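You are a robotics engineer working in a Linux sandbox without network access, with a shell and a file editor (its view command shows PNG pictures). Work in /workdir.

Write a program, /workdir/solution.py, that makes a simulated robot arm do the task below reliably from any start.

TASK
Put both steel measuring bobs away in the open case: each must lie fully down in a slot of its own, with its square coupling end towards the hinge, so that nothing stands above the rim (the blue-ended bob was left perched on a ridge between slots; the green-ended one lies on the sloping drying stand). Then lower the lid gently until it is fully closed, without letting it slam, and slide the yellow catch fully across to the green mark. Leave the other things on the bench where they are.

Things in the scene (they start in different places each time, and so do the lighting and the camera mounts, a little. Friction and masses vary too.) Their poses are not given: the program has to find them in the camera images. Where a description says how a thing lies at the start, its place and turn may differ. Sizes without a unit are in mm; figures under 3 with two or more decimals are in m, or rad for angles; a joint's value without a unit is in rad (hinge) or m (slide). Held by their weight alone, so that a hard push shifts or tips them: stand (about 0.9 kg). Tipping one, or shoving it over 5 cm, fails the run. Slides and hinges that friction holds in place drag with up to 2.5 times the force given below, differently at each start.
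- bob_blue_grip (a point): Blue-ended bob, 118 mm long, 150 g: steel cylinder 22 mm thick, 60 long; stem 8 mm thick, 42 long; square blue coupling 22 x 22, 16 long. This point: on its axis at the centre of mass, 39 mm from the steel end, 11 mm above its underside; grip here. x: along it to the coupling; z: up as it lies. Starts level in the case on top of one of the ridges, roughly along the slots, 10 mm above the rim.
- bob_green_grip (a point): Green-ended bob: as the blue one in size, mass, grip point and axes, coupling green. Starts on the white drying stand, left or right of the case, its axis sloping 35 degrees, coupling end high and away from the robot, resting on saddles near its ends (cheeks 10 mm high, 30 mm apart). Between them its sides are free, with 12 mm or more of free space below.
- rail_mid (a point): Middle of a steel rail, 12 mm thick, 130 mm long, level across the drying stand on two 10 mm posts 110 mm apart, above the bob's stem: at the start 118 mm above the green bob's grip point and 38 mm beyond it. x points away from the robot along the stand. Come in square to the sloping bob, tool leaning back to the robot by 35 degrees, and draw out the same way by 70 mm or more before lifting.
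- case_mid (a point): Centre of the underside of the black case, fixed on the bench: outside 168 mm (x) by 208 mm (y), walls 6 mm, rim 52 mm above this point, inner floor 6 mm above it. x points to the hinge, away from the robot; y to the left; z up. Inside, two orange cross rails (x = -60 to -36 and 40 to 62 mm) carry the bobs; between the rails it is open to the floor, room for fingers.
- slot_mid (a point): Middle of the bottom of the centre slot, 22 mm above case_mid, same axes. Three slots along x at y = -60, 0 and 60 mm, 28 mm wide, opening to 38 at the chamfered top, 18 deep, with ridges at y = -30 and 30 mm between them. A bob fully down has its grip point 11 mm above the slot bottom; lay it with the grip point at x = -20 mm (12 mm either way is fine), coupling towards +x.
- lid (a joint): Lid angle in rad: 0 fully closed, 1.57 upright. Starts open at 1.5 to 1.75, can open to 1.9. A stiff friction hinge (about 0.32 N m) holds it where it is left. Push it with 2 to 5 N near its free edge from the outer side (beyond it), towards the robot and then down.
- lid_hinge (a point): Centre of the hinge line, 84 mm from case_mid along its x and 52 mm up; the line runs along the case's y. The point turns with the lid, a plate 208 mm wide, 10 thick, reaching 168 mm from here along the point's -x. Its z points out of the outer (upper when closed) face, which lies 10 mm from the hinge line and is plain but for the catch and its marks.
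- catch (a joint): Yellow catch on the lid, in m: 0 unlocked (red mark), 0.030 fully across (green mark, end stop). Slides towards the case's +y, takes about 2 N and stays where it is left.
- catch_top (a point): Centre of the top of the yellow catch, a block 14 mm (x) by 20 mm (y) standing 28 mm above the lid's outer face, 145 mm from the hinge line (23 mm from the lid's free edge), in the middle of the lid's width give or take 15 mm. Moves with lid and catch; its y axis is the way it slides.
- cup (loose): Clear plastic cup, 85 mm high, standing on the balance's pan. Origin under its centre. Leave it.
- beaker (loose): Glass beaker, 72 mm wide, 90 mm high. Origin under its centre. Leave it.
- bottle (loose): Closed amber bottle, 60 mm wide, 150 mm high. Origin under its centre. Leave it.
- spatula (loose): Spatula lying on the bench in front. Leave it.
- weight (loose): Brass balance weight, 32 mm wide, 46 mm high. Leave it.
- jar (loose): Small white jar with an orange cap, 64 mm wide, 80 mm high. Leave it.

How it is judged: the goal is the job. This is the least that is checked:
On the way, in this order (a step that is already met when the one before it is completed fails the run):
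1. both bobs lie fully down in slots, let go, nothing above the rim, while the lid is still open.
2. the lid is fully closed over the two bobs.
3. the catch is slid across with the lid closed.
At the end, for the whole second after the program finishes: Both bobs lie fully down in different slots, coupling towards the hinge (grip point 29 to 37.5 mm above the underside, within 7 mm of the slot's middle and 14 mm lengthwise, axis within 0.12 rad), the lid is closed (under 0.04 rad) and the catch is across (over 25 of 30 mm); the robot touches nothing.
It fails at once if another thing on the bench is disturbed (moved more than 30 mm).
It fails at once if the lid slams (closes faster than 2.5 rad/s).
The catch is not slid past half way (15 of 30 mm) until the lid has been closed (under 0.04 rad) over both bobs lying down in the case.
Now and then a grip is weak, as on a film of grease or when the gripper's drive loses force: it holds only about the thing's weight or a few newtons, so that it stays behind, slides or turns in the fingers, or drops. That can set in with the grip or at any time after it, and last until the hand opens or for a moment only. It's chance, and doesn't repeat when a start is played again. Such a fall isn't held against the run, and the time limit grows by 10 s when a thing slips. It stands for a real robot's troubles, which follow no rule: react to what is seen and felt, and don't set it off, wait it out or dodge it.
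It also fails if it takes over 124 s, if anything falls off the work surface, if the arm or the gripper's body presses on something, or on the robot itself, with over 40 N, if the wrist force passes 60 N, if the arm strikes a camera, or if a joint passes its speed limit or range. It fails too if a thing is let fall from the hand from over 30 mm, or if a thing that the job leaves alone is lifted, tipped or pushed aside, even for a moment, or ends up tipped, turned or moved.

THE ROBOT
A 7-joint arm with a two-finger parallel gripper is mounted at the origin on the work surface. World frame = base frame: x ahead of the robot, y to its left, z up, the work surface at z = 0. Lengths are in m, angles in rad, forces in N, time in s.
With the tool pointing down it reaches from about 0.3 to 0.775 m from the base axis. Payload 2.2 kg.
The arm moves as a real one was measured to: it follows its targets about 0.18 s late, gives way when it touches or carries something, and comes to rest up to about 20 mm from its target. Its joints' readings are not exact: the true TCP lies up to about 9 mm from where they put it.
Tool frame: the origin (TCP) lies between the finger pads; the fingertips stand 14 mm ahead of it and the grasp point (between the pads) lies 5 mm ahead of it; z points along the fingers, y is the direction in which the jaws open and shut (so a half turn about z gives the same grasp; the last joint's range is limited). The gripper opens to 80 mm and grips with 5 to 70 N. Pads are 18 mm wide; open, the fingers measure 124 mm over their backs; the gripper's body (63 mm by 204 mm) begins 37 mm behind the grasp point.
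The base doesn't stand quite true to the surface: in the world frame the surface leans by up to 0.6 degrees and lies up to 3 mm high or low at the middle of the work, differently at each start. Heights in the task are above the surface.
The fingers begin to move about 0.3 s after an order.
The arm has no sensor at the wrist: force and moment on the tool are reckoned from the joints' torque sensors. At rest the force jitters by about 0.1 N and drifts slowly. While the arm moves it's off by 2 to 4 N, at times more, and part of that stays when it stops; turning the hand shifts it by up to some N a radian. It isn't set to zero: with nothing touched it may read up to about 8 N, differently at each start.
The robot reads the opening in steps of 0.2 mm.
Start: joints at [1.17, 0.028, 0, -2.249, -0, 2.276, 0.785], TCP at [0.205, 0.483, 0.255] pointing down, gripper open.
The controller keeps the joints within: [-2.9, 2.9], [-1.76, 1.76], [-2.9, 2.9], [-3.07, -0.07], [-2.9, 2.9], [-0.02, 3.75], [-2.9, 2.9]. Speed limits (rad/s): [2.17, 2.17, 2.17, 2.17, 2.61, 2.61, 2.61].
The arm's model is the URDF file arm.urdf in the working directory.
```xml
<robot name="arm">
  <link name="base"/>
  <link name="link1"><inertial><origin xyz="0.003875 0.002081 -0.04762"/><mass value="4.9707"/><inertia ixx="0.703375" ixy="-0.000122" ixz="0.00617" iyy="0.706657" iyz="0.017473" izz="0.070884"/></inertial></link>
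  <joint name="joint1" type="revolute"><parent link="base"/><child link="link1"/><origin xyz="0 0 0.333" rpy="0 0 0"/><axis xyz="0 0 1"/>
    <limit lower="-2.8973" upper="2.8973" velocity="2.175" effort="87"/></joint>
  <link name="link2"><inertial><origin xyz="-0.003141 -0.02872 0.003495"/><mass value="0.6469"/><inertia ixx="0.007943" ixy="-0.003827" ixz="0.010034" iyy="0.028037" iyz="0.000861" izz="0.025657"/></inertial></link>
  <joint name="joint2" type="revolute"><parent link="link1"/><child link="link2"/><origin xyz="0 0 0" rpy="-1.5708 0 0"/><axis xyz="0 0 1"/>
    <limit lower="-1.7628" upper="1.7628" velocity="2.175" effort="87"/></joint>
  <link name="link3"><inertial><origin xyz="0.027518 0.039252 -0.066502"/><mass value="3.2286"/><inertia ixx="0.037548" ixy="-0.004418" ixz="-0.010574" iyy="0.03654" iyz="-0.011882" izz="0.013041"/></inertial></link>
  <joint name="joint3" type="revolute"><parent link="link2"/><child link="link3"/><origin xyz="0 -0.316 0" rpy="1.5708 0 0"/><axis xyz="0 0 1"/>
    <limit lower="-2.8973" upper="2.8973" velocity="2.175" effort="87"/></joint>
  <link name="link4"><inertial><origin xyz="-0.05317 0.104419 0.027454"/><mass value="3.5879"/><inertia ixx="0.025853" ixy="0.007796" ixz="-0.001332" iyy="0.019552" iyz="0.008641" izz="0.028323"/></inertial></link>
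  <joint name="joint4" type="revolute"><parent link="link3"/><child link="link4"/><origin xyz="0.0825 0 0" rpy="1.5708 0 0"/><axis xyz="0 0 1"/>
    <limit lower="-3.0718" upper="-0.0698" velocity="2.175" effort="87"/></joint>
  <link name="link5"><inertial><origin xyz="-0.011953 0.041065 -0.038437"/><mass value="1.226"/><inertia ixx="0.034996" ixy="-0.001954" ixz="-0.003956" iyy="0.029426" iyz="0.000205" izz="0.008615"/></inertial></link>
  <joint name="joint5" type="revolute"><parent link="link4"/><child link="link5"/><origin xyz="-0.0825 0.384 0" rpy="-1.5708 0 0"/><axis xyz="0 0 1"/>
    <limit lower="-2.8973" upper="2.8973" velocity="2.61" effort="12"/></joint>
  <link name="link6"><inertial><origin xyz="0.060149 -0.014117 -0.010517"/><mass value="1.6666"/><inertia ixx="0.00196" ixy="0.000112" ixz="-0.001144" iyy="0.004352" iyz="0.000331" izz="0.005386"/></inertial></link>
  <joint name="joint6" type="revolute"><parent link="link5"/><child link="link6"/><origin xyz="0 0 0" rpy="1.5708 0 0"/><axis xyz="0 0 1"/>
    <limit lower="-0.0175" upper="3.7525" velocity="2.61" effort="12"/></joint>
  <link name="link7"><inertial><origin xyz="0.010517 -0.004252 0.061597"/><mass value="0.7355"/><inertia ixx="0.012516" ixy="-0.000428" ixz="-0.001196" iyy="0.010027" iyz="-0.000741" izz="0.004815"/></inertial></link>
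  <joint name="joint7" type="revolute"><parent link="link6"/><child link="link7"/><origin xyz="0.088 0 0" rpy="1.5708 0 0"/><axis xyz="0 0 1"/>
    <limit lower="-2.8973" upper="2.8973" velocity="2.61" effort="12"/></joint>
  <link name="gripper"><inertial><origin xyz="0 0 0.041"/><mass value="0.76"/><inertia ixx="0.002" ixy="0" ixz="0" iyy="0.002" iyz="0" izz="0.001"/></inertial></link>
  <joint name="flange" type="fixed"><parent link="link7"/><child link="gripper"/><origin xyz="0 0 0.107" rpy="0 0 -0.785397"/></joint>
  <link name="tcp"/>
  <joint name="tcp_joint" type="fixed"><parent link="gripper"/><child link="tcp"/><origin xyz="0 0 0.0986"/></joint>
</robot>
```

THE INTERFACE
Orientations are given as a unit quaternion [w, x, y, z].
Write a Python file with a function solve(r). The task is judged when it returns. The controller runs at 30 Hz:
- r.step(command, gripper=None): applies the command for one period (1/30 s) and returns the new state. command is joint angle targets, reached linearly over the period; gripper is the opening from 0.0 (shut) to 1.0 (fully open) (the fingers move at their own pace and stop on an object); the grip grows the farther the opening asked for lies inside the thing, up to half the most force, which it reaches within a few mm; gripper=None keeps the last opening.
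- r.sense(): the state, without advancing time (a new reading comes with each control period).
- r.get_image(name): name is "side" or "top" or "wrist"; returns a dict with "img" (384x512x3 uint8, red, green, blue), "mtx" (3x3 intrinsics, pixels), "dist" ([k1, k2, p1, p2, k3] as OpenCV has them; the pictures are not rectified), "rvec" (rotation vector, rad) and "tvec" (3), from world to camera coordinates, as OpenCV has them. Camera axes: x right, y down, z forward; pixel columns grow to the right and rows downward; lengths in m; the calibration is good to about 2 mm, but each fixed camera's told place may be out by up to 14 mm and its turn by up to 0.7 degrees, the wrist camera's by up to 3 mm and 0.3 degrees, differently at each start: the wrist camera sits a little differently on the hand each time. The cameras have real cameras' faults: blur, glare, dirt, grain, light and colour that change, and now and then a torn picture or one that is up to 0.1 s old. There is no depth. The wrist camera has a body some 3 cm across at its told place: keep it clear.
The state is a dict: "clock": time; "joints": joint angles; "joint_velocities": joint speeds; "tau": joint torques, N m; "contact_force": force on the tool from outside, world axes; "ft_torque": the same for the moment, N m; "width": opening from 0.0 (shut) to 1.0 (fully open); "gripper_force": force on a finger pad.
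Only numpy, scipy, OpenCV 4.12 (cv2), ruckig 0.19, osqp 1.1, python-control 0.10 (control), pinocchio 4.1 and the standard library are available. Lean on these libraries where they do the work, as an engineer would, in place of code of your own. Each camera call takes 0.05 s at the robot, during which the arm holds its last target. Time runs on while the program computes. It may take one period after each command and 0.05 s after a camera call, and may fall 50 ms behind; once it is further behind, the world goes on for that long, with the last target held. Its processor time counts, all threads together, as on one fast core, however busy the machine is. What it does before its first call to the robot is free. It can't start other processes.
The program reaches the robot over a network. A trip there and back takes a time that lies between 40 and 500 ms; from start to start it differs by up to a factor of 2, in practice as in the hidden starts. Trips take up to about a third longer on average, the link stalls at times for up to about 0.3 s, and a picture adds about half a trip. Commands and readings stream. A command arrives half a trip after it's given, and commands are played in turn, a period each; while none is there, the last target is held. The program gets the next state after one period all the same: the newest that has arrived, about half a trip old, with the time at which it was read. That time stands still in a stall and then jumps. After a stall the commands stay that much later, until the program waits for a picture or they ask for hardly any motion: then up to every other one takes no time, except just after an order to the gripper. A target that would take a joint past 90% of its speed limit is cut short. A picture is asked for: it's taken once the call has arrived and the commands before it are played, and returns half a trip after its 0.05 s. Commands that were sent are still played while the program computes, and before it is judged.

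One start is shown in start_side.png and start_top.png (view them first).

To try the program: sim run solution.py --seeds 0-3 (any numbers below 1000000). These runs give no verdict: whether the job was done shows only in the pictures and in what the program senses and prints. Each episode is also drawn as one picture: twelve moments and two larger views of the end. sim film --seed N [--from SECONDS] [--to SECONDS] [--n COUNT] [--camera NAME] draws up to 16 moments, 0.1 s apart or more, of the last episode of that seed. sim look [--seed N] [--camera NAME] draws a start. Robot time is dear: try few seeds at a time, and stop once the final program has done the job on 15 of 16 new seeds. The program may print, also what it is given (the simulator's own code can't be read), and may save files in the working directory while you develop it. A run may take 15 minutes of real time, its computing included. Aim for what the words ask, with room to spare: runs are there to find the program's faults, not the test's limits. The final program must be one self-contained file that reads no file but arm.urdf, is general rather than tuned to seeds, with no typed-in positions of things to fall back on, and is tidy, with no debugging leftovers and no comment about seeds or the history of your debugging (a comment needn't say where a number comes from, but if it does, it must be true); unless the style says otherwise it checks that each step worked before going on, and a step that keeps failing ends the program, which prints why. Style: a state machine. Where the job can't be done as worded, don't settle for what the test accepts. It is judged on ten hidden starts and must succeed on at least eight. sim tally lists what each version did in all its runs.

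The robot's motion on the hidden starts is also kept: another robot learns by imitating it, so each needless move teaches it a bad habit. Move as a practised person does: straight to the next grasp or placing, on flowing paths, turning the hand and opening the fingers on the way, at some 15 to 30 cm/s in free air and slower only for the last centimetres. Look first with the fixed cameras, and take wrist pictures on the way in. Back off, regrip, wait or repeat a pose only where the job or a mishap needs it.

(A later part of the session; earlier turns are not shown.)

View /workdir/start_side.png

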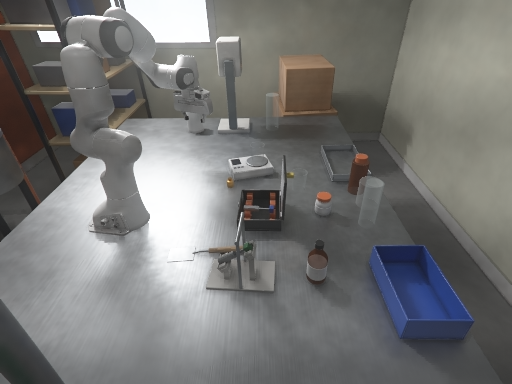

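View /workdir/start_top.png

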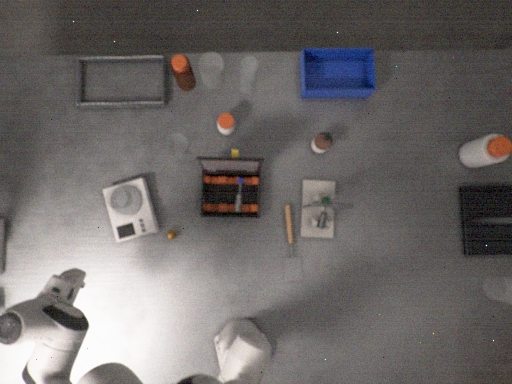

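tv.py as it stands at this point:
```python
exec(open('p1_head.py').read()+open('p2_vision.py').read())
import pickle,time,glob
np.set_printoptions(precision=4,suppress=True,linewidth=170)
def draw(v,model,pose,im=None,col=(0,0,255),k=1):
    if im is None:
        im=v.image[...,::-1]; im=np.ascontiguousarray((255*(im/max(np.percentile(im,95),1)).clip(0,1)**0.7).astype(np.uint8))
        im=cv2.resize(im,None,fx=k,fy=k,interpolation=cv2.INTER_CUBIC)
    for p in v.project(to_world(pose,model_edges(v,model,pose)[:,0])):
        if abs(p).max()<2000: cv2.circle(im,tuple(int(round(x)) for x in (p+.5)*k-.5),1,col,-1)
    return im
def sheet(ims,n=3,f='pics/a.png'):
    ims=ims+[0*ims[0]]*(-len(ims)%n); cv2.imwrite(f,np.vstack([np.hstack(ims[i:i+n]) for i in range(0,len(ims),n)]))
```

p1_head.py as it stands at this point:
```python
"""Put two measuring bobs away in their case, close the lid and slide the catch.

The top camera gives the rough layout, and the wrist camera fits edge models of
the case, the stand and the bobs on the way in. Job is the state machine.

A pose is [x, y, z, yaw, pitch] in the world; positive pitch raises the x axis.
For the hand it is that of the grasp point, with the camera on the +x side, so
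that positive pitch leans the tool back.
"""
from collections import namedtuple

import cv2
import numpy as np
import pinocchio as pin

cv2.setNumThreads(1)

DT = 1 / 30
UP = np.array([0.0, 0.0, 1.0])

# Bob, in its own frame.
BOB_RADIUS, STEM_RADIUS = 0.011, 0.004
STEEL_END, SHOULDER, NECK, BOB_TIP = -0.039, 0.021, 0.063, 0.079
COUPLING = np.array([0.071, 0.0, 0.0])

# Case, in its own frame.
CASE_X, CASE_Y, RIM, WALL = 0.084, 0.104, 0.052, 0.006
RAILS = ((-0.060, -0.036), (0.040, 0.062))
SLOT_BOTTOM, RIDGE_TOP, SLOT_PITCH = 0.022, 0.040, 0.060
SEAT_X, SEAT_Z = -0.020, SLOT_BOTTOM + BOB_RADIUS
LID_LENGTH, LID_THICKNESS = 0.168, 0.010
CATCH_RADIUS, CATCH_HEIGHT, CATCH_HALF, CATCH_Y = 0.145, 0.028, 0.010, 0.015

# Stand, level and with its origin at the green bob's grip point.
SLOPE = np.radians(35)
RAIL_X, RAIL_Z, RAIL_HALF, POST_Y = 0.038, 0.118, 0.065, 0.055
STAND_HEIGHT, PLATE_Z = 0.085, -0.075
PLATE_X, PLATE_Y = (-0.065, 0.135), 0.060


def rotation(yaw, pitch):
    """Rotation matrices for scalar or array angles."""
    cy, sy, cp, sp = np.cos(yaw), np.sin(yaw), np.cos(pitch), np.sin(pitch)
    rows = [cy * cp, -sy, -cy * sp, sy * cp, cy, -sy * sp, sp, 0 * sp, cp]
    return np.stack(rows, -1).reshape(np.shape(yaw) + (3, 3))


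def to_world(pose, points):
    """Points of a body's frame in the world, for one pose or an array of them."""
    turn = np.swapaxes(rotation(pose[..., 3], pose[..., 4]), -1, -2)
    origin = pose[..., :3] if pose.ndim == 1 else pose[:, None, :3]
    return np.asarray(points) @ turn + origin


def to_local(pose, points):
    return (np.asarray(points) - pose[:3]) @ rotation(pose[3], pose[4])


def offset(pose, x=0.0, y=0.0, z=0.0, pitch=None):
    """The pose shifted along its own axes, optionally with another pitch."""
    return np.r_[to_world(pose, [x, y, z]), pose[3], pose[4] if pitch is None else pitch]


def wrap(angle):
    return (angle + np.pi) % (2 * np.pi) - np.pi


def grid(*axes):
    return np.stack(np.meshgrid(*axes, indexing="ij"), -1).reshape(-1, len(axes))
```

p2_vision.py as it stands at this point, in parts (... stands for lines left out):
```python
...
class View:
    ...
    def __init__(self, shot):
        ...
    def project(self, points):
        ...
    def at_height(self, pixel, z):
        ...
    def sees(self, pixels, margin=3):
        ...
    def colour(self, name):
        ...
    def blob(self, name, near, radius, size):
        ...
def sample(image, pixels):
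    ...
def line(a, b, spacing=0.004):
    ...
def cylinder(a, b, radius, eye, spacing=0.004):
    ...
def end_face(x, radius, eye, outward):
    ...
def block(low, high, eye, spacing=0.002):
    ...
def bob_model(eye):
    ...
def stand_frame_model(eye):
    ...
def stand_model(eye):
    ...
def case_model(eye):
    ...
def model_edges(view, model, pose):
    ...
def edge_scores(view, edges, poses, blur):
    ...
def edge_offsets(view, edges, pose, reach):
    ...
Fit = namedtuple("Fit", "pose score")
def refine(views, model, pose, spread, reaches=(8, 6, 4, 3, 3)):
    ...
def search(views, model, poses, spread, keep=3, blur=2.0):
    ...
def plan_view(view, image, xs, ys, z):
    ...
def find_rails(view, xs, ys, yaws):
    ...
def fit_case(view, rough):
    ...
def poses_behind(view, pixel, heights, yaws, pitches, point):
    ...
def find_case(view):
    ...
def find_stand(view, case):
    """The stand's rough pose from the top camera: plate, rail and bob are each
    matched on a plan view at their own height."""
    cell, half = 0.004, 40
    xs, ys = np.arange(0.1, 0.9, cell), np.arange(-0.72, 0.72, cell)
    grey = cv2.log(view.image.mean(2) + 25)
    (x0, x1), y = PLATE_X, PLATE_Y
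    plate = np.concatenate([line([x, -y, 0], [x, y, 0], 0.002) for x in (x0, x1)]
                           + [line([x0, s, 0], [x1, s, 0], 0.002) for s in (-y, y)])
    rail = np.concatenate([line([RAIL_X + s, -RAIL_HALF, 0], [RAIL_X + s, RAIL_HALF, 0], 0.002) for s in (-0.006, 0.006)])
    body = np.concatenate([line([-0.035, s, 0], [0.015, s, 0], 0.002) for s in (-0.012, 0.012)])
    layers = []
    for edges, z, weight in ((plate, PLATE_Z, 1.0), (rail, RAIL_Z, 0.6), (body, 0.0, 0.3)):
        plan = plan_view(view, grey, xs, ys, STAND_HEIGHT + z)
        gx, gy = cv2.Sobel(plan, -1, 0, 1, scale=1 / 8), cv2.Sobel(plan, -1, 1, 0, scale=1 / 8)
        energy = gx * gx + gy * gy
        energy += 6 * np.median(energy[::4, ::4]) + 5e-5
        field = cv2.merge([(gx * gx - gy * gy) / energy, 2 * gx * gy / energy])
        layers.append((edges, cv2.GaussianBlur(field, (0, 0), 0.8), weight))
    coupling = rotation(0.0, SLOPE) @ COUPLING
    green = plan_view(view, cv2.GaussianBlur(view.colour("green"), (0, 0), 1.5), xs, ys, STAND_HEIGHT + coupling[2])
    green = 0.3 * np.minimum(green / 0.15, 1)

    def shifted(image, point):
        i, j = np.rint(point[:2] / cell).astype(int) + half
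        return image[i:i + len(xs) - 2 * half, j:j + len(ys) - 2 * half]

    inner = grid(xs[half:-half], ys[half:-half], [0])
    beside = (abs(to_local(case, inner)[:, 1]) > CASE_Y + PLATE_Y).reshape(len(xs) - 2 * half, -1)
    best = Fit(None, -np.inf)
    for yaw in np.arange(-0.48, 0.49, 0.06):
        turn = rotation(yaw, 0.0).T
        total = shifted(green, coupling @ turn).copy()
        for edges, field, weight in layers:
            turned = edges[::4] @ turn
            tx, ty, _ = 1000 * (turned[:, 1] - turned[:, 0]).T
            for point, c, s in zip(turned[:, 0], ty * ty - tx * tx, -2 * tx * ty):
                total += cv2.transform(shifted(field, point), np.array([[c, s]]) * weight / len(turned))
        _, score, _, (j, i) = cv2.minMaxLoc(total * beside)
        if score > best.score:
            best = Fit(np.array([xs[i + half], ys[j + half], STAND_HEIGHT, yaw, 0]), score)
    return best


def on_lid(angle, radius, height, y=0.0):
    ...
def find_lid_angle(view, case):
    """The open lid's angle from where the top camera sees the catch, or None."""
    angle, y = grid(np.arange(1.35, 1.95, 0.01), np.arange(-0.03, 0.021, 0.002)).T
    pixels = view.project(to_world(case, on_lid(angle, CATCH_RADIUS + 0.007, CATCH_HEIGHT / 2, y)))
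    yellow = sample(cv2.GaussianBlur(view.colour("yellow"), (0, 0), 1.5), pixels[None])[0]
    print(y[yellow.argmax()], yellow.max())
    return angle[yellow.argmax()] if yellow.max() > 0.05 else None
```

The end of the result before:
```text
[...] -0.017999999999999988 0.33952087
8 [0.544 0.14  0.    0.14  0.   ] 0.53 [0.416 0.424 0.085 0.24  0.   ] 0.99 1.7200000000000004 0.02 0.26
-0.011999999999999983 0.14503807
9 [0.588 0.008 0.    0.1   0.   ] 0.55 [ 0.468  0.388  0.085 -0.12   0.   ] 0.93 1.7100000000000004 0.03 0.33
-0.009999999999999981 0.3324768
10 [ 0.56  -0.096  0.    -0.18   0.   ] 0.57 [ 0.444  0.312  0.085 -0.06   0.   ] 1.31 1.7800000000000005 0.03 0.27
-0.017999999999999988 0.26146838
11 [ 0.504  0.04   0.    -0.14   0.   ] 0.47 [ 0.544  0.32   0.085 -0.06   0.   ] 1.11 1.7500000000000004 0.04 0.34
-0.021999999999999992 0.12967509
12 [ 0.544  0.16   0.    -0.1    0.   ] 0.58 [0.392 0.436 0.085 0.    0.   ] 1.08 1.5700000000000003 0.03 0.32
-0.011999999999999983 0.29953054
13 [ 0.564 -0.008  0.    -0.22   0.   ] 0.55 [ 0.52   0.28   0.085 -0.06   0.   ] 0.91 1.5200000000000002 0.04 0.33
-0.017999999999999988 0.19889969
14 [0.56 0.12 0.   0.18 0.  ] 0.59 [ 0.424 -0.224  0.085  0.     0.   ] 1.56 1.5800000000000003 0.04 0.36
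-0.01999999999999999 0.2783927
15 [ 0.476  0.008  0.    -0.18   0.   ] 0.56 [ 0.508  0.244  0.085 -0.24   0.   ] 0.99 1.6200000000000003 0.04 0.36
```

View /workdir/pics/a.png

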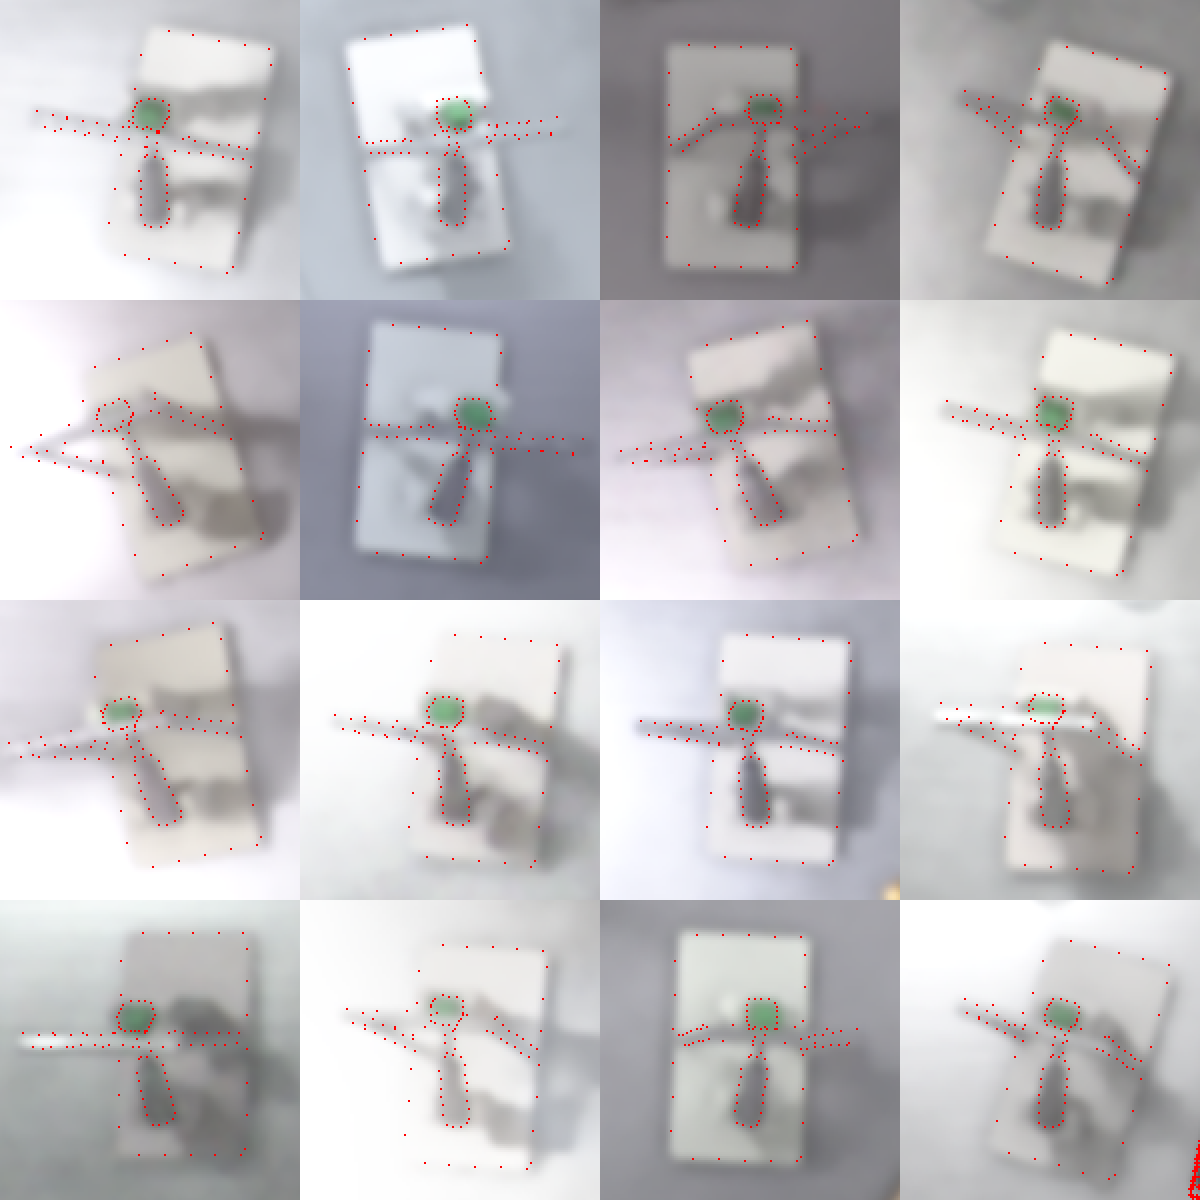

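```bash
cd /workdir; python3 - <<'E'
s=open('p1_head.py').read()
s=s.replace("STAND_HEIGHT, PLATE_Z = 0.085, -0.075\nPLATE_X, PLATE_Y = (-0.065, 0.135), 0.060","# Measured in wrist pictures.\nSTAND_HEIGHT, PLATE_Z = 0.087, -0.075\nPLATE_X, PLATE_Y = (-0.069, 0.137), 0.060")
open('p1_head.py','w').write(s)
s=open('p2_vision.py').read()
s=s.replace("    print(y[yellow.argmax()], yellow.max())\n","")
s=s.replace("""        layers.append((edges, cv2.GaussianBlur(field, (0, 0), 0.8), weight))""","""        layers.append((edges, cv2.split(cv2.GaussianBlur(field, (0, 0), 0.8)), weight))""")
s=s.replace("""            for point, c, s in zip(turned[:, 0], ty * ty - tx * tx, -2 * tx * ty):
                total += cv2.transform(shifted(field, point), np.array([[c, s]]) * weight / len(turned))
""","""            for part, gains in zip(field, (ty * ty - tx * tx, -2 * tx * ty)):
                for point, gain in zip(turned[:, 0], gains * weight / len(turned)):
                    cv2.scaleAdd(shifted(part, point), gain, total, total)
""")
s+='''def find_bob_in_case(view, colour, case):
    """Fit a bob that lies level and roughly along the slots; None if its colour isn't seen."""
    pixel = view.blob(colour, to_world(case, [0.0, 0.0, RIDGE_TOP]), 0.13, 2 * BOB_RADIUS)
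    if pixel is None:
        return None
    heights = case[2] + np.linspace(SEAT_Z, RIDGE_TOP + BOB_RADIUS, 4)
    poses = poses_behind(view, pixel, heights, case[3] + np.arange(-0.4, 0.41, 0.025), [0], COUPLING)
    return search([view], bob_model, poses, [0.01, 0.01, 0.01, 0.1, 0])


def fit_stand(view, rough):
    """Fit the stand with the green bob on it; None if no green is seen there."""
    coupling = rotation(0.0, SLOPE) @ COUPLING
    pixel = view.blob("green", to_world(rough, coupling), 0.06, 2 * BOB_RADIUS)
    if pixel is None:
        return None
    heights = STAND_HEIGHT + coupling[2] + np.arange(-0.016, 0.017, 0.004)
    poses = poses_behind(view, pixel, heights, rough[3] + np.arange(-0.24, 0.25, 0.03), [0], coupling)
    return search([view], stand_model, poses, [0.01, 0.01, 0.01, 0.1, 0])


def fit_held_bob(view, hand):
    """Fit the bob between the fingers, where it can only have slid or pitched."""
    x, z, pitch = grid(np.arange(-0.03, 0.031, 0.003), np.arange(-0.008, 0.009, 0.004), np.arange(-0.6, 0.61, 0.075)).T
    poses = np.c_[to_world(hand, np.c_[x, 0 * x, z]), hand[3] + 0 * x, hand[4] - LEAN + pitch]
    return search([view], bob_model, poses, [0.004, 0.004, 0.004, 0.03, 0.08], keep=4, blur=4.0)


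'''
open('p2_vision.py','w').write(s)
s=open('p1_head.py').read()
s=s.replace('''

def rotation''','''
# Hand, with its origin at the grasp point.
GRASP_AHEAD, TIP_AHEAD, PAD_HALF, FULL_OPENING = 0.005, 0.009, 0.009, 0.080
HAND_BOXES = np.array([
    [[-0.011, -0.052, -TIP_AHEAD], [0.011, 0.052, 0.037]],  # fingers
    [[-0.032, -0.102, 0.037], [0.032, 0.102, 0.110]],       # body
    [[-0.060, -0.060, 0.110], [0.060, 0.060, 0.300]],       # wrist
    [[0.062, -0.012, 0.068], [0.094, 0.020, 0.100]],        # camera
    [[-0.045, -0.011, -0.025], [0.080, 0.011, 0.018]]])     # a held bob
LEAN = 0.18       # hand against bob: keeps the camera off the stand's rail and the lid
LOOK_LEAN = 0.36  # the wrist camera looks straight down


def rotation''',1)
open('p1_head.py','w').write(s)
E
cat > p3_arm.py <<'E'
# ------------------------------------------------------------------ motion

FAST, NEAR, SLOW = 0.28, 0.14, 0.05  # m/s
TURN_RATE = 1.0                      # rad/s


def smooth_path(start, legs, blend=0.45):
    """Poses, one a period, along legs of (pose, speed), with corners and ends
    rounded over `blend` seconds."""
    poses, times = [start], [0.0]
    for pose, speed in legs:
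        change = pose - poses[-1]
        times.append(times[-1] + max(np.linalg.norm(change[:3]) / speed, np.linalg.norm(change[3:]) / TURN_RATE, 1e-3))
        poses.append(pose)
    window = np.hanning(int(blend / DT) + 2)[1:-1]
    clock = np.arange(1 - len(window), np.ceil(times[-1] / DT) + len(window)) * DT
    return np.stack([np.convolve(np.interp(clock, times, column), window / window.sum(), "valid")
                     for column in np.transpose(poses)], 1)


def clearance(path, obstacles, holding):
    """The least distance between the hand and any obstacle point along a path."""
    boxes = HAND_BOXES if holding else HAND_BOXES[:-1]
    local = ((obstacles - path[:, None, :3]) @ rotation(path[:, 3], path[:, 4]))[:, :, None]
    outside = np.maximum(np.maximum(boxes[:, 0] - local, local - boxes[:, 1]), 0)
    return np.sqrt((outside ** 2).sum(-1).min())


class Failure(Exception):
    """The job cannot go on."""


class Arm:
    """Follows paths of the grasp point. The arm is springy and its joints stick, so
    each target leads the wanted posture by the torque it needs over the stiffness."""

    # Fitted to logged motion.
    JOINT_STIFFNESS = np.diag([40.0, 30, 50, 25, 35, 25, 10])
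    TOOL_STIFFNESS = np.diag([400.0, 400, 400, 15, 15, 15])
    JOINT_DAMPING = np.diag([4.0, 6, 5, 5, 3, 2, 1])
    TOOL_DAMPING = np.diag([37.0, 37, 37, 2, 2, 2])
    FRICTION = np.array([1.0, 1.05, 0.55, 1.1, 0.8, 0.7, 0.45])
    BIAS = np.array([0.0, -1.0, 0.15, 0.0, 0.0, 0.0, 0.0])
    SAG_FORCE = 2.4
    BOB_WEIGHT = 1.5
    TOP_SPEED = 0.6 * np.array([2.17, 2.17, 2.17, 2.17, 2.61, 2.61, 2.61])

    def __init__(self, robot):
        self.model = pin.buildModelFromUrdf("arm.urdf")
        self.data = self.model.createData()
        self.tcp = self.model.getFrameId("tcp")
        self.low, self.high = self.model.lowerPositionLimit + 0.08, self.model.upperPositionLimit - 0.08
        self.robot = robot
        self.state = robot.sense()
        self.joints = np.array(self.state["joints"])
        self.pose = self.pose_of(self.joints)
        self.heading = np.zeros(7)
        self.load = 0.0
        self.opening = FULL_OPENING
        self.holding = False

    def kinematics(self, joints):
        """Place and turn of the hand, and the Jacobian at the TCP."""
        jacobian = pin.computeFrameJacobian(self.model, self.data, joints, self.tcp, pin.LOCAL_WORLD_ALIGNED)
        frame = pin.updateFramePlacement(self.model, self.data, self.tcp)
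        return frame.translation + GRASP_AHEAD * frame.rotation[:, 2], frame.rotation * [1, -1, -1], jacobian

    def pose_of(self, joints):
        place, turn, _ = self.kinematics(joints)
        return np.r_[place, np.arctan2(-turn[0, 1], turn[1, 1]), np.arctan2(turn[2, 0], turn[2, 2])]

    def measured(self):
        return self.pose_of(np.array(self.state["joints"]))

    def width(self):
        return self.state["width"] * FULL_OPENING

    def force(self):
        return np.array(self.state["contact_force"])

    def joint_path(self, path):
        """Joint angles along a path, the elbow easing upright as the hand travels."""
        q, rows = self.joints, [self.joints]
        travel = np.linalg.norm(np.diff(path[:, :3], axis=0), axis=1)
        for pose, wanted, distance in zip(path[1:], rotation(path[1:, 3], path[1:, 4]), travel):
            ease = -4.0 * distance * q * [0, 0, 1, 0, 0, 0, 0]
            for _ in range(3):
                place, turn, jacobian = self.kinematics(q)
                error = np.concatenate([pose[:3] - place, pin.log3(wanted @ turn.T)])
                q = q + ease + jacobian.T @ np.linalg.solve(jacobian @ jacobian.T + 1e-4 * np.eye(6), error - jacobian @ ease)
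                q, ease = np.clip(q, self.low, self.high), 0 * ease
            if np.abs(error * [1, 1, 1, 0.1, 0.1, 0.1]).max() > 0.005:
                raise Failure(f"the arm cannot reach {np.round(pose, 3)}")
            rows.append(q)
        return np.array(rows)

    def command(self, joints, speed, acceleration):
        self.heading = np.clip(self.heading + np.clip((joints - self.joints) / 0.001, -0.7, 0.7), -1, 1)
        self.load += np.clip(self.BOB_WEIGHT * self.holding - self.load, -0.3, 0.3)
        self.joints = joints
        jacobian = self.kinematics(joints)[2]
        stiffness = self.JOINT_STIFFNESS + jacobian.T @ self.TOOL_STIFFNESS @ jacobian
        damping = self.JOINT_DAMPING + jacobian.T @ self.TOOL_DAMPING @ jacobian
        inertia = pin.rnea(self.model, self.data, joints, speed, acceleration).copy()
        inertia -= pin.computeGeneralizedGravity(self.model, self.data, joints)
        torque = (inertia + damping @ speed + self.FRICTION * self.heading + self.BIAS
                  + (self.SAG_FORCE + self.load) * jacobian[2])
        target = np.clip(joints + np.linalg.solve(stiffness, torque), self.low - 0.05, self.high + 0.05)
        self.state = self.robot.step(target, self.opening / FULL_OPENING)

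    def follow(self, path, stop=None, fingers=None):
        """Play a path, braking early if stop() turns true; returns whether it ran to
        the end. fingers(pose) may give the opening to order on the way."""
        table = np.c_[self.joint_path(path), path]
        haste = (np.abs(np.diff(table[:, :7], axis=0)) / DT / self.TOP_SPEED).max()
        rate, phase, braking = 1 / max(haste, 1.0), 0.0, False
        speeds = np.gradient(np.pad(table[:, :7], ((1, 1), (0, 0)), "edge"), DT, axis=0)
        table = np.c_[table, speeds[1:-1], np.gradient(speeds, DT, axis=0)[1:-1]]
        table[-1, 12:] = 0
        while phase < len(table) - 1 and rate > 0:
            phase = min(phase + rate, len(table) - 1)
            i = min(int(phase), len(table) - 2)
            row = table[i] + (phase - i) * (table[i + 1] - table[i])
            self.pose = row[7:12]
            if fingers:
                self.opening = fingers(self.pose)
            self.command(row[:7], rate * row[12:19], rate ** 2 * row[19:])
            braking = braking or bool(stop and stop())
            rate -= 0.15 * braking
        self.hold(DT)
        return not braking

    def move(self, legs, **options):
        return self.follow(smooth_path(self.pose, legs), **options)

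    def hold(self, seconds, until=None):
        """Stay put for a time, or until a condition is met; returns whether it was."""
        for _ in range(round(seconds / DT)):
            if until and until():
                return True
            self.command(self.joints, np.zeros(7), np.zeros(7))
        return False

    def look(self, camera="wrist"):
        self.hold(2 * DT)
        view = View(self.robot.get_image(camera))
        self.state = self.robot.sense()
        return view


E
cat > p4_job.py <<'E'
# --------------------------------------------------------------------- job

WIDE, RELEASE, STRADDLE = 0.056, 0.033, 0.054  # openings
PUSH_RADIUS = 0.150
GOOD_BOB, GOOD_CASE, GOOD_STAND = 0.25, 0.35, 0.25  # least edge scores


def distance(a, b):
    return np.linalg.norm(a[:3] - b[:3])


class Job:
    """The state machine: each state is a method that returns the next state."""

    def __init__(self, robot):
        self.arm = Arm(robot)
        self.case = self.stand = self.lid_angle = None
        self.colour, self.bob = None, None
        self.slots = {}
        self.fetched = {"blue"}
        self.way_out = []
        self.setbacks = {}

    def run(self):
        state = self.survey
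        while state:
            self.say(state.__name__)
            state = state()

    def say(self, text):
        print(f"{self.arm.state['clock']:5.1f} s  {text}")

    def setback(self, reason, limit=3):
        self.say(reason)
        self.setbacks[reason] = self.setbacks.get(reason, 0) + 1
        if self.setbacks[reason] > limit:
            raise Failure(f"{reason}, {limit + 1} times")

    def obstacles(self):
        frame = [line([RAIL_X, -RAIL_HALF, RAIL_Z + 0.006], [RAIL_X, RAIL_HALF, RAIL_Z + 0.006], 0.015)]
        frame += [line([RAIL_X, y, -0.04], [RAIL_X, y, RAIL_Z], 0.02) for y in (-POST_Y - 0.005, POST_Y + 0.005)]
        frame += [line([-0.04, y, -0.01], [0.065, y, 0.06], 0.02) for y in (-0.02, 0.02)]
        radius, y = grid([0.06, 0.11, LID_LENGTH], np.linspace(-CASE_Y, CASE_Y, 9)).T
        lid = on_lid(self.lid_angle + 0 * y, radius, -LID_THICKNESS, y)
        return np.vstack([to_world(self.stand, np.concatenate(frame)[:, 0]), to_world(self.case, lid)])

    def travel(self, goal, **options):
        """Leave by the pending way out and go to a pose, swinging back or up as
        little as the stand and the lid allow."""
        arm, obstacles = self.arm, self.obstacles()
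        way_out, self.way_out = self.way_out, []
        start = way_out[-1][0] if way_out else arm.pose
        wanted = min(0.035, clearance(np.array([start, goal]), obstacles, arm.holding) - 0.003)
        share = np.linspace(0, 1, 11)[:, None]
        best, most = None, -1.0
        for back, up in sorted(grid([0, 0.03, 0.06, 0.1, 0.14], [0, 0.03, 0.06, 0.1, 0.15]), key=np.linalg.norm):
            arc = start + share * (goal - start) + np.sin(np.pi * share) * [-back, 0, up, 0, 0]
            room = clearance(smooth_path(start, [(pose, FAST) for pose in arc], 0.1)[::2], obstacles, arm.holding)
            if room > most:
                best, most = arc, room
            if room >= wanted:
                break
        return arm.move(way_out + [(pose, FAST) for pose in best[1:]], **options)

    def open_after(self, clear, opening):
        """Finger plan: open once the hand has gone a little way from where it is."""
        start, before = self.arm.pose, self.arm.opening
        return lambda pose: opening if distance(pose, start) > clear else before

    def jammed(self, limit=18.0):
        """A test for having run into something from now on."""
        rest = self.arm.force()
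        return lambda: np.linalg.norm(self.arm.force() - rest) > limit

    def lost(self):
        return self.arm.width() < 0.016

    def survey(self):
        """Find the case, its lid and the stand with the top camera."""
        view = View(self.arm.robot.get_image("top"))
        case = find_case(view)
        if case.score < 0.3:
            self.setback("the top camera does not show the case")
            return self.survey
        stand = find_stand(view, case.pose)
        if stand.score < 0.55:
            self.setback("the top camera does not show the stand")
            return self.survey
        self.case, self.stand = case.pose, stand.pose
        self.lid_angle = find_lid_angle(view, self.case) or 1.78
        self.say(f"case {self.case.round(3)}, stand {self.stand.round(3)}, lid {self.lid_angle:.2f}")
        return self.inspect

    def slot_of(self, bob):
        """The slot (-1, 0 or 1) in which a bob lies fully down, or None."""
        x, y, z = to_local(self.case, bob[:3])
        slot = int(np.clip(round(y / SLOT_PITCH), -1, 1))
        errors = np.array([x - SEAT_X, y - slot * SLOT_PITCH, z - SEAT_Z, wrap(bob[3] - self.case[3]), bob[4]])
        self.say(f"  off seat {slot}: {(errors * 1000).round(1)}")
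        return slot if (abs(errors) < [0.011, 0.0055, 0.009, 0.09, 0.1]).all() else None

    def inspect(self):
        """Look into the case and choose what to do next."""
        self.travel(offset(self.case, -0.05, 0, 0.155, LOOK_LEAN), fingers=self.open_after(0.025, WIDE))
        view = self.arm.look()
        case = fit_case(view, self.case)
        if case.score < GOOD_CASE:
            self.setback("the wrist camera does not show the case")
            return self.inspect
        self.case, self.slots, astray = case.pose, {}, []
        self.say(f"  case {case}")
        for colour in sorted(self.fetched):
            bob = find_bob_in_case(view, colour, self.case)
            self.say(f"  {colour} {bob}")
            if bob is None or bob.score < GOOD_BOB:
                astray.append((colour, None))
            elif (slot := self.slot_of(bob.pose)) is None:
                astray.append((colour, bob.pose))
            else:
                self.slots[colour] = slot
        if astray:
            self.colour, self.bob = astray[0]
            return self.seek if self.bob is None else self.grasp
        return self.close_lid if len(self.slots) == 2 else self.view_stand

    def view_stand(self):
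        """Come up to the green bob, square to its slope, and measure it."""
        self.colour = "green"
        goal = offset(self.stand + [0, 0, 0, 0, SLOPE], 0, 0, 0.12, SLOPE + LEAN)
        self.travel(goal, fingers=self.open_after(0.025, WIDE))
        view = self.arm.look()
        stand = fit_stand(view, self.stand)
        self.say(f"  stand {stand}")
        if stand is None or stand.score < GOOD_STAND:
            return self.seek
        self.stand = stand.pose
        self.bob = self.stand + [0, 0, 0, 0, SLOPE]
        return self.grasp

    def grasp(self):
        """Come in square to the bob and close the fingers on its grip point."""
        arm, bob = self.arm, self.bob
        self.setbacks[self.colour] = self.setbacks.get(self.colour, 0) + 1
        pitch = bob[4] + LEAN
        goal = offset(bob, pitch=pitch)
        arrived = arm.move([(offset(bob, z=0.045, pitch=pitch), FAST * 0.7), (offset(bob, z=0.012, pitch=pitch), NEAR), (goal, SLOW)],
                           stop=self.jammed(), fingers=lambda pose: 0.0 if distance(pose, goal) < 0.004 else WIDE)
        gripped = arrived and arm.hold(2.0, lambda: arm.state["gripper_force"] > 12 or self.lost()) and not self.lost()
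        self.say(f"  grip {arm.width():.4f} {arm.state['gripper_force']:.1f} err {(1000 * to_local(goal, arm.measured()[:3])).round(1)} {(arm.measured() - goal)[3:].round(3)}")
        if not gripped:
            raise Failure("no grip")
        arm.holding = True
        self.fetched.add(self.colour)
        return self.carry

    def free_slot(self):
        if not self.slots:
            return 0
        side = int(np.sign(to_local(self.case, self.stand[:3])[1]))
        options = [slot for slot in (0, side, -side) if slot not in self.slots.values()]
        obstacles = self.obstacles()[:-27]
        for slot in options:
            if clearance(offset(self.case, SEAT_X, slot * SLOT_PITCH, SEAT_Z, LEAN)[None], obstacles, False) > 0.03:
                return slot
        return options[0]

    def carry(self):
        """Bring the bob over a free slot."""
        arm, bob = self.arm, self.bob
        self.seat = offset(self.case, SEAT_X + 0.002, self.free_slot() * SLOT_PITCH, SEAT_Z)
        self.hand_on_bob = np.array([0, 0, 0, 0, LEAN])
        x, y, _ = to_local(self.case, bob[:3])
        if abs(x) < CASE_X and abs(y) < CASE_Y:
            height = RIDGE_TOP + BOB_RADIUS + 0.014
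            self.way_out = [(np.r_[bob[:2], self.case[2] + height, arm.pose[3:]], 0.07),
                            (offset(self.seat, z=height - SEAT_Z, pitch=LEAN), 0.09)]
            return self.place
        self.way_out = [(offset(bob, z=0.015, pitch=arm.pose[4]), 0.07), (offset(bob, z=0.115, pitch=arm.pose[4]), 0.2)]
        if not self.travel(offset(self.seat, -0.012, 0, 0.085, LEAN + 0.06), stop=self.lost):
            return self.seek
        view = arm.look()
        hand = arm.measured()
        held = fit_held_bob(view, hand)
        on_bob = np.r_[to_local(held.pose, hand[:3]), (hand - held.pose)[3:]]
        self.say(f"  held {on_bob.round(4)} {held.score:.2f}")
        return self.place

    def place(self):
        """Lower the bob into its slot and let go."""
        arm = self.arm
        goal = offset(self.seat, *self.hand_on_bob[:3], self.hand_on_bob[4])
        legs, self.way_out = self.way_out or [(goal + np.r_[0.04 * UP, 0, 0], NEAR)], []
        arm.move(legs + [(goal + np.r_[0.018 * UP, 0, 0], 0.1), (goal - np.r_[0.003 * UP, 0, 0], SLOW)], stop=self.jammed())
        arm.opening, arm.holding = RELEASE, False
        arm.hold(2.0, lambda: arm.width() > 0.026)
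        self.say(f"  release err {(1000 * to_local(self.case, arm.measured()[:3] - goal[:3] + self.case[:3])).round(1)} {(arm.measured() - goal)[3:].round(3)}")
        self.way_out = [(goal + np.r_[0.04 * UP, 0, 0], NEAR)]
        return self.inspect

    def seek(self):
        raise Failure("lost")

    def lid_pose(self, angle, radius=PUSH_RADIUS):
        """The upright hand astride the catch, its fingertips' near edge on the lid."""
        x, y, z = on_lid(angle, radius, 0.0, -CATCH_Y)
        return offset(self.case, x + PAD_HALF, y, z + TIP_AHEAD, 0.0)

    def close_lid(self):
        """Reach over the lid and push it round its hinge until it is down."""
        arm = self.arm
        start = self.lid_angle + 0.1
        hook = self.lid_pose(start)
        top = RIM + LID_LENGTH + TIP_AHEAD + 0.028
        edge = on_lid(self.lid_angle, LID_LENGTH, -LID_THICKNESS)[0]
        legs = [(offset(self.case, edge - 0.065, -CATCH_Y, top, 0.15), FAST),
                (np.r_[hook[:2], self.case[2] + top, hook[3:]], 0.22), (hook, NEAR)]
        legs += [(self.lid_pose(a), 0.13 if a > 0.15 else SLOW) for a in np.linspace(start, 0, 25)[1:]]
        shut = self.lid_pose(0.0)
        legs.append((shut - np.r_[0.013 * UP, 0, 0], SLOW))
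        rest = arm.force()
        arm.move(legs, stop=self.jammed(25), fingers=lambda pose: STRADDLE)
        arm.hold(0.6)
        self.say(f"  lid err {(1000 * to_local(shut, arm.measured()[:3])).round(1)} {(arm.force() - rest).round(1)}")
        self.lid_angle = 0.0
        return self.latch

    def latch(self):
        arm = self.arm
        start = offset(self.lid_pose(0.0), z=0.008)
        end = offset(start, y=STRADDLE / 2 - CATCH_HALF + 2 * CATCH_Y)
        rest = arm.force()
        arm.move([(start, 0.08), (offset(end, y=0.012), 0.06)])
        arm.hold(0.6)
        self.say(f"  catch err {(1000 * to_local(end, arm.measured()[:3])).round(1)} {(arm.force() - rest).round(1)}")
        arm.move([(offset(end, y=-0.008), 0.08), (offset(end, 0, -0.015, 0.04), NEAR), (offset(self.case, -0.08, 0.015, 0.17, 0.2), FAST)])
        arm.look()
        return None


def solve(r):
    try:
        Job(r).run()
    except Failure as reason:
        print(f"Stopped: {reason}")
E
cat > rec.py <<'E'

import pickle as _pk
_solve=solve
class _Rec:
    def __init__(s,r): s.r=r; s.L=[]; s.I=[]; s.job=None
    def sense(s): return s.r.sense()
    def step(s,q,g=None):
        st=s.r.step(q,g); a=s.job.arm; s.L.append((np.array(q),st,g,a.joints.copy(),a.pose.copy(),a.heading.copy(),a.load)); return st
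    def get_image(s,n):
        im=s.r.get_image(n); j=s.job
        s.I.append(dict(im=im,name=n,k=len(s.L),st=s.r.sense(),case=j.case,stand=j.stand,state=s.cur,colour=j.colour)); return im
def solve(r):
    R=_Rec(r); log=[]
    say=Job.say; init=Job.__init__
    def say2(self,t):
        if hasattr(self,t): R.cur=t
        log.append((len(R.L),t)); say(self,t)
    def init2(self,rb): R.job=self; init(self,rb)
    Job.say=say2; Job.__init__=init2
    try: _solve(R)
    finally:
        nm=int(abs(np.ravel(R.I[0]['im']['tvec'])[0])*1e6); print('rec',nm)
        _pk.dump(dict(L=R.L,I=R.I,log=log),open(f'd/r{nm}.pkl','wb'))
E
cat > build.sh <<'E'
cat p1_head.py p2_vision.py p3_arm.py p4_job.py > solution.py; cat solution.py rec.py > dev.py
E
sh build.sh
cat > off.py <<'E'
from solution import *
import time, solution
np.set_printoptions(precision=2,suppress=True,linewidth=170)
class Fake:
    def __init__(s): s.q=np.array([1.17,0.028,0,-2.249,0,2.276,0.785]); s.Q=[]; s.g=1; s.n=0
    def sense(s): return dict(clock=len(s.Q)/30,joints=s.q,contact_force=np.zeros(3),width=max(s.g,.275),gripper_force=30*(s.g<.27))
    def step(s,q,g): s.q=s.j.arm.joints; s.Q.append((q,s.q,s.j.arm.pose)); s.g=g; return s.sense()
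rng=np.random.default_rng(0)
for it in range(30):
    f=Fake(); j=Job(f); f.j=j; j.say=lambda t:0
    cy=rng.uniform(-.15,.15); side=rng.choice([-1,1])
    j.case=np.array([rng.uniform(.44,.61),cy,0,rng.uniform(-.25,.25),0]); sy=side*rng.uniform(.22,.44)
    if abs(sy-cy)<.24: continue
    j.stand=np.array([rng.uniform(.33,.6),sy,.087,rng.uniform(-.35,.35),0]); j.lid_angle=rng.uniform(1.5,1.78)
    look=offset(j.case,-0.05,0,0.155,LOOK_LEAN); ob=j.obstacles()
    j.arm.look=lambda:0; solution.fit_held_bob=lambda v,h:Fit(h-[0,0,0,0,LEAN],1)
    try:
        t=time.time()
        j.travel(look); j.colour='blue'; j.bob=offset(j.case,-.02,.03,.051); j.grasp(); j.carry(); j.place(); j.travel(look); j.slots={'blue':0}
        j.travel(offset(j.stand+[0,0,0,0,SLOPE],0,0,.12,SLOPE+LEAN)); j.bob=j.stand+[0,0,0,0,SLOPE]; j.colour='green'; j.grasp(); j.carry(); j.place(); j.travel(look); n=len(f.Q); j.close_lid(); j.latch()
    except Failure as e: print(e)
    C,Q,P=map(np.array,zip(*f.Q)); print(j.case[[0,1,3]],j.stand[[0,1,3]],round(len(Q)/30,1),'cmdspeed',(abs(np.diff(C,axis=0))*30/(Arm.TOP_SPEED/.6)).max().round(2),Q.min(0),Q.max(0),round(time.time()-t,2))
E
python3 off.py
```

```text
the arm cannot reach [0.56 0.4  0.11 0.07 0.79]
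[ 0.45  0.04 -0.24] [0.58 0.4  0.07] 7.8 cmdspeed 0.75 [-0.02 -0.3  -0.19 -2.92 -1.61  2.28  0.79] [ 1.17  0.38  0.19 -2.09  0.    3.18  2.8 ] 0.06
the arm cannot reach [ 0.41  0.38  0.18 -0.14  0.73]
[ 0.56  0.11 -0.16] [ 0.48  0.41 -0.14] 6.1 cmdspeed 0.46 [ 0.27 -0.11 -0.34 -2.63 -0.47  2.28  0.79] [ 1.17  0.55 -0.   -2.25  0.    2.98  1.6 ] 0.05
[0.61 0.03 0.24] [0.51 0.37 0.13] 24.9 cmdspeed 0.94 [ 0.22 -0.14 -0.75 -2.64 -0.03  1.95 -0.04] [ 1.73  0.76 -0.   -1.3   1.62  3.58  0.79] 0.15
[ 0.6  -0.   -0.07] [0.42 0.35 0.07] 37.1 cmdspeed 0.65 [ 0.14 -0.17 -2.07 -2.85 -0.64  2.01  0.61] [ 2.67  0.91 -0.   -1.41  0.5   3.48  2.08] 0.17
the arm cannot reach [0.34 0.26 0.2  0.15 0.7 ]
[ 0.59 -0.03 -0.14] [0.35 0.36 0.23] 6.6 cmdspeed 0.47 [ 0.09 -0.19 -0.32 -2.71 -0.11  2.28  0.73] [ 1.17  0.58 -0.   -2.21  0.2   3.04  0.9 ] 0.05
the arm cannot reach [0.33 0.12 0.19 0.35 0.24]
Traceback (most recent call last):
  File "/workdir/off.py", line 22, in <module>
    C,Q,P=map(np.array,zip(*f.Q)); print(j.case[[0,1,3]],j.stand[[0,1,3]],round(len(Q)/30,1),'cmdspeed',(abs(np.diff(C,axis=0))*30/(Arm.TOP_SPEED/.6)).max().round(2),Q.min(0),Q.max(0),round(time.time()-t,2))
    ^^^^^
ValueError: not enough values to unpack (expected 3, got 0)
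```

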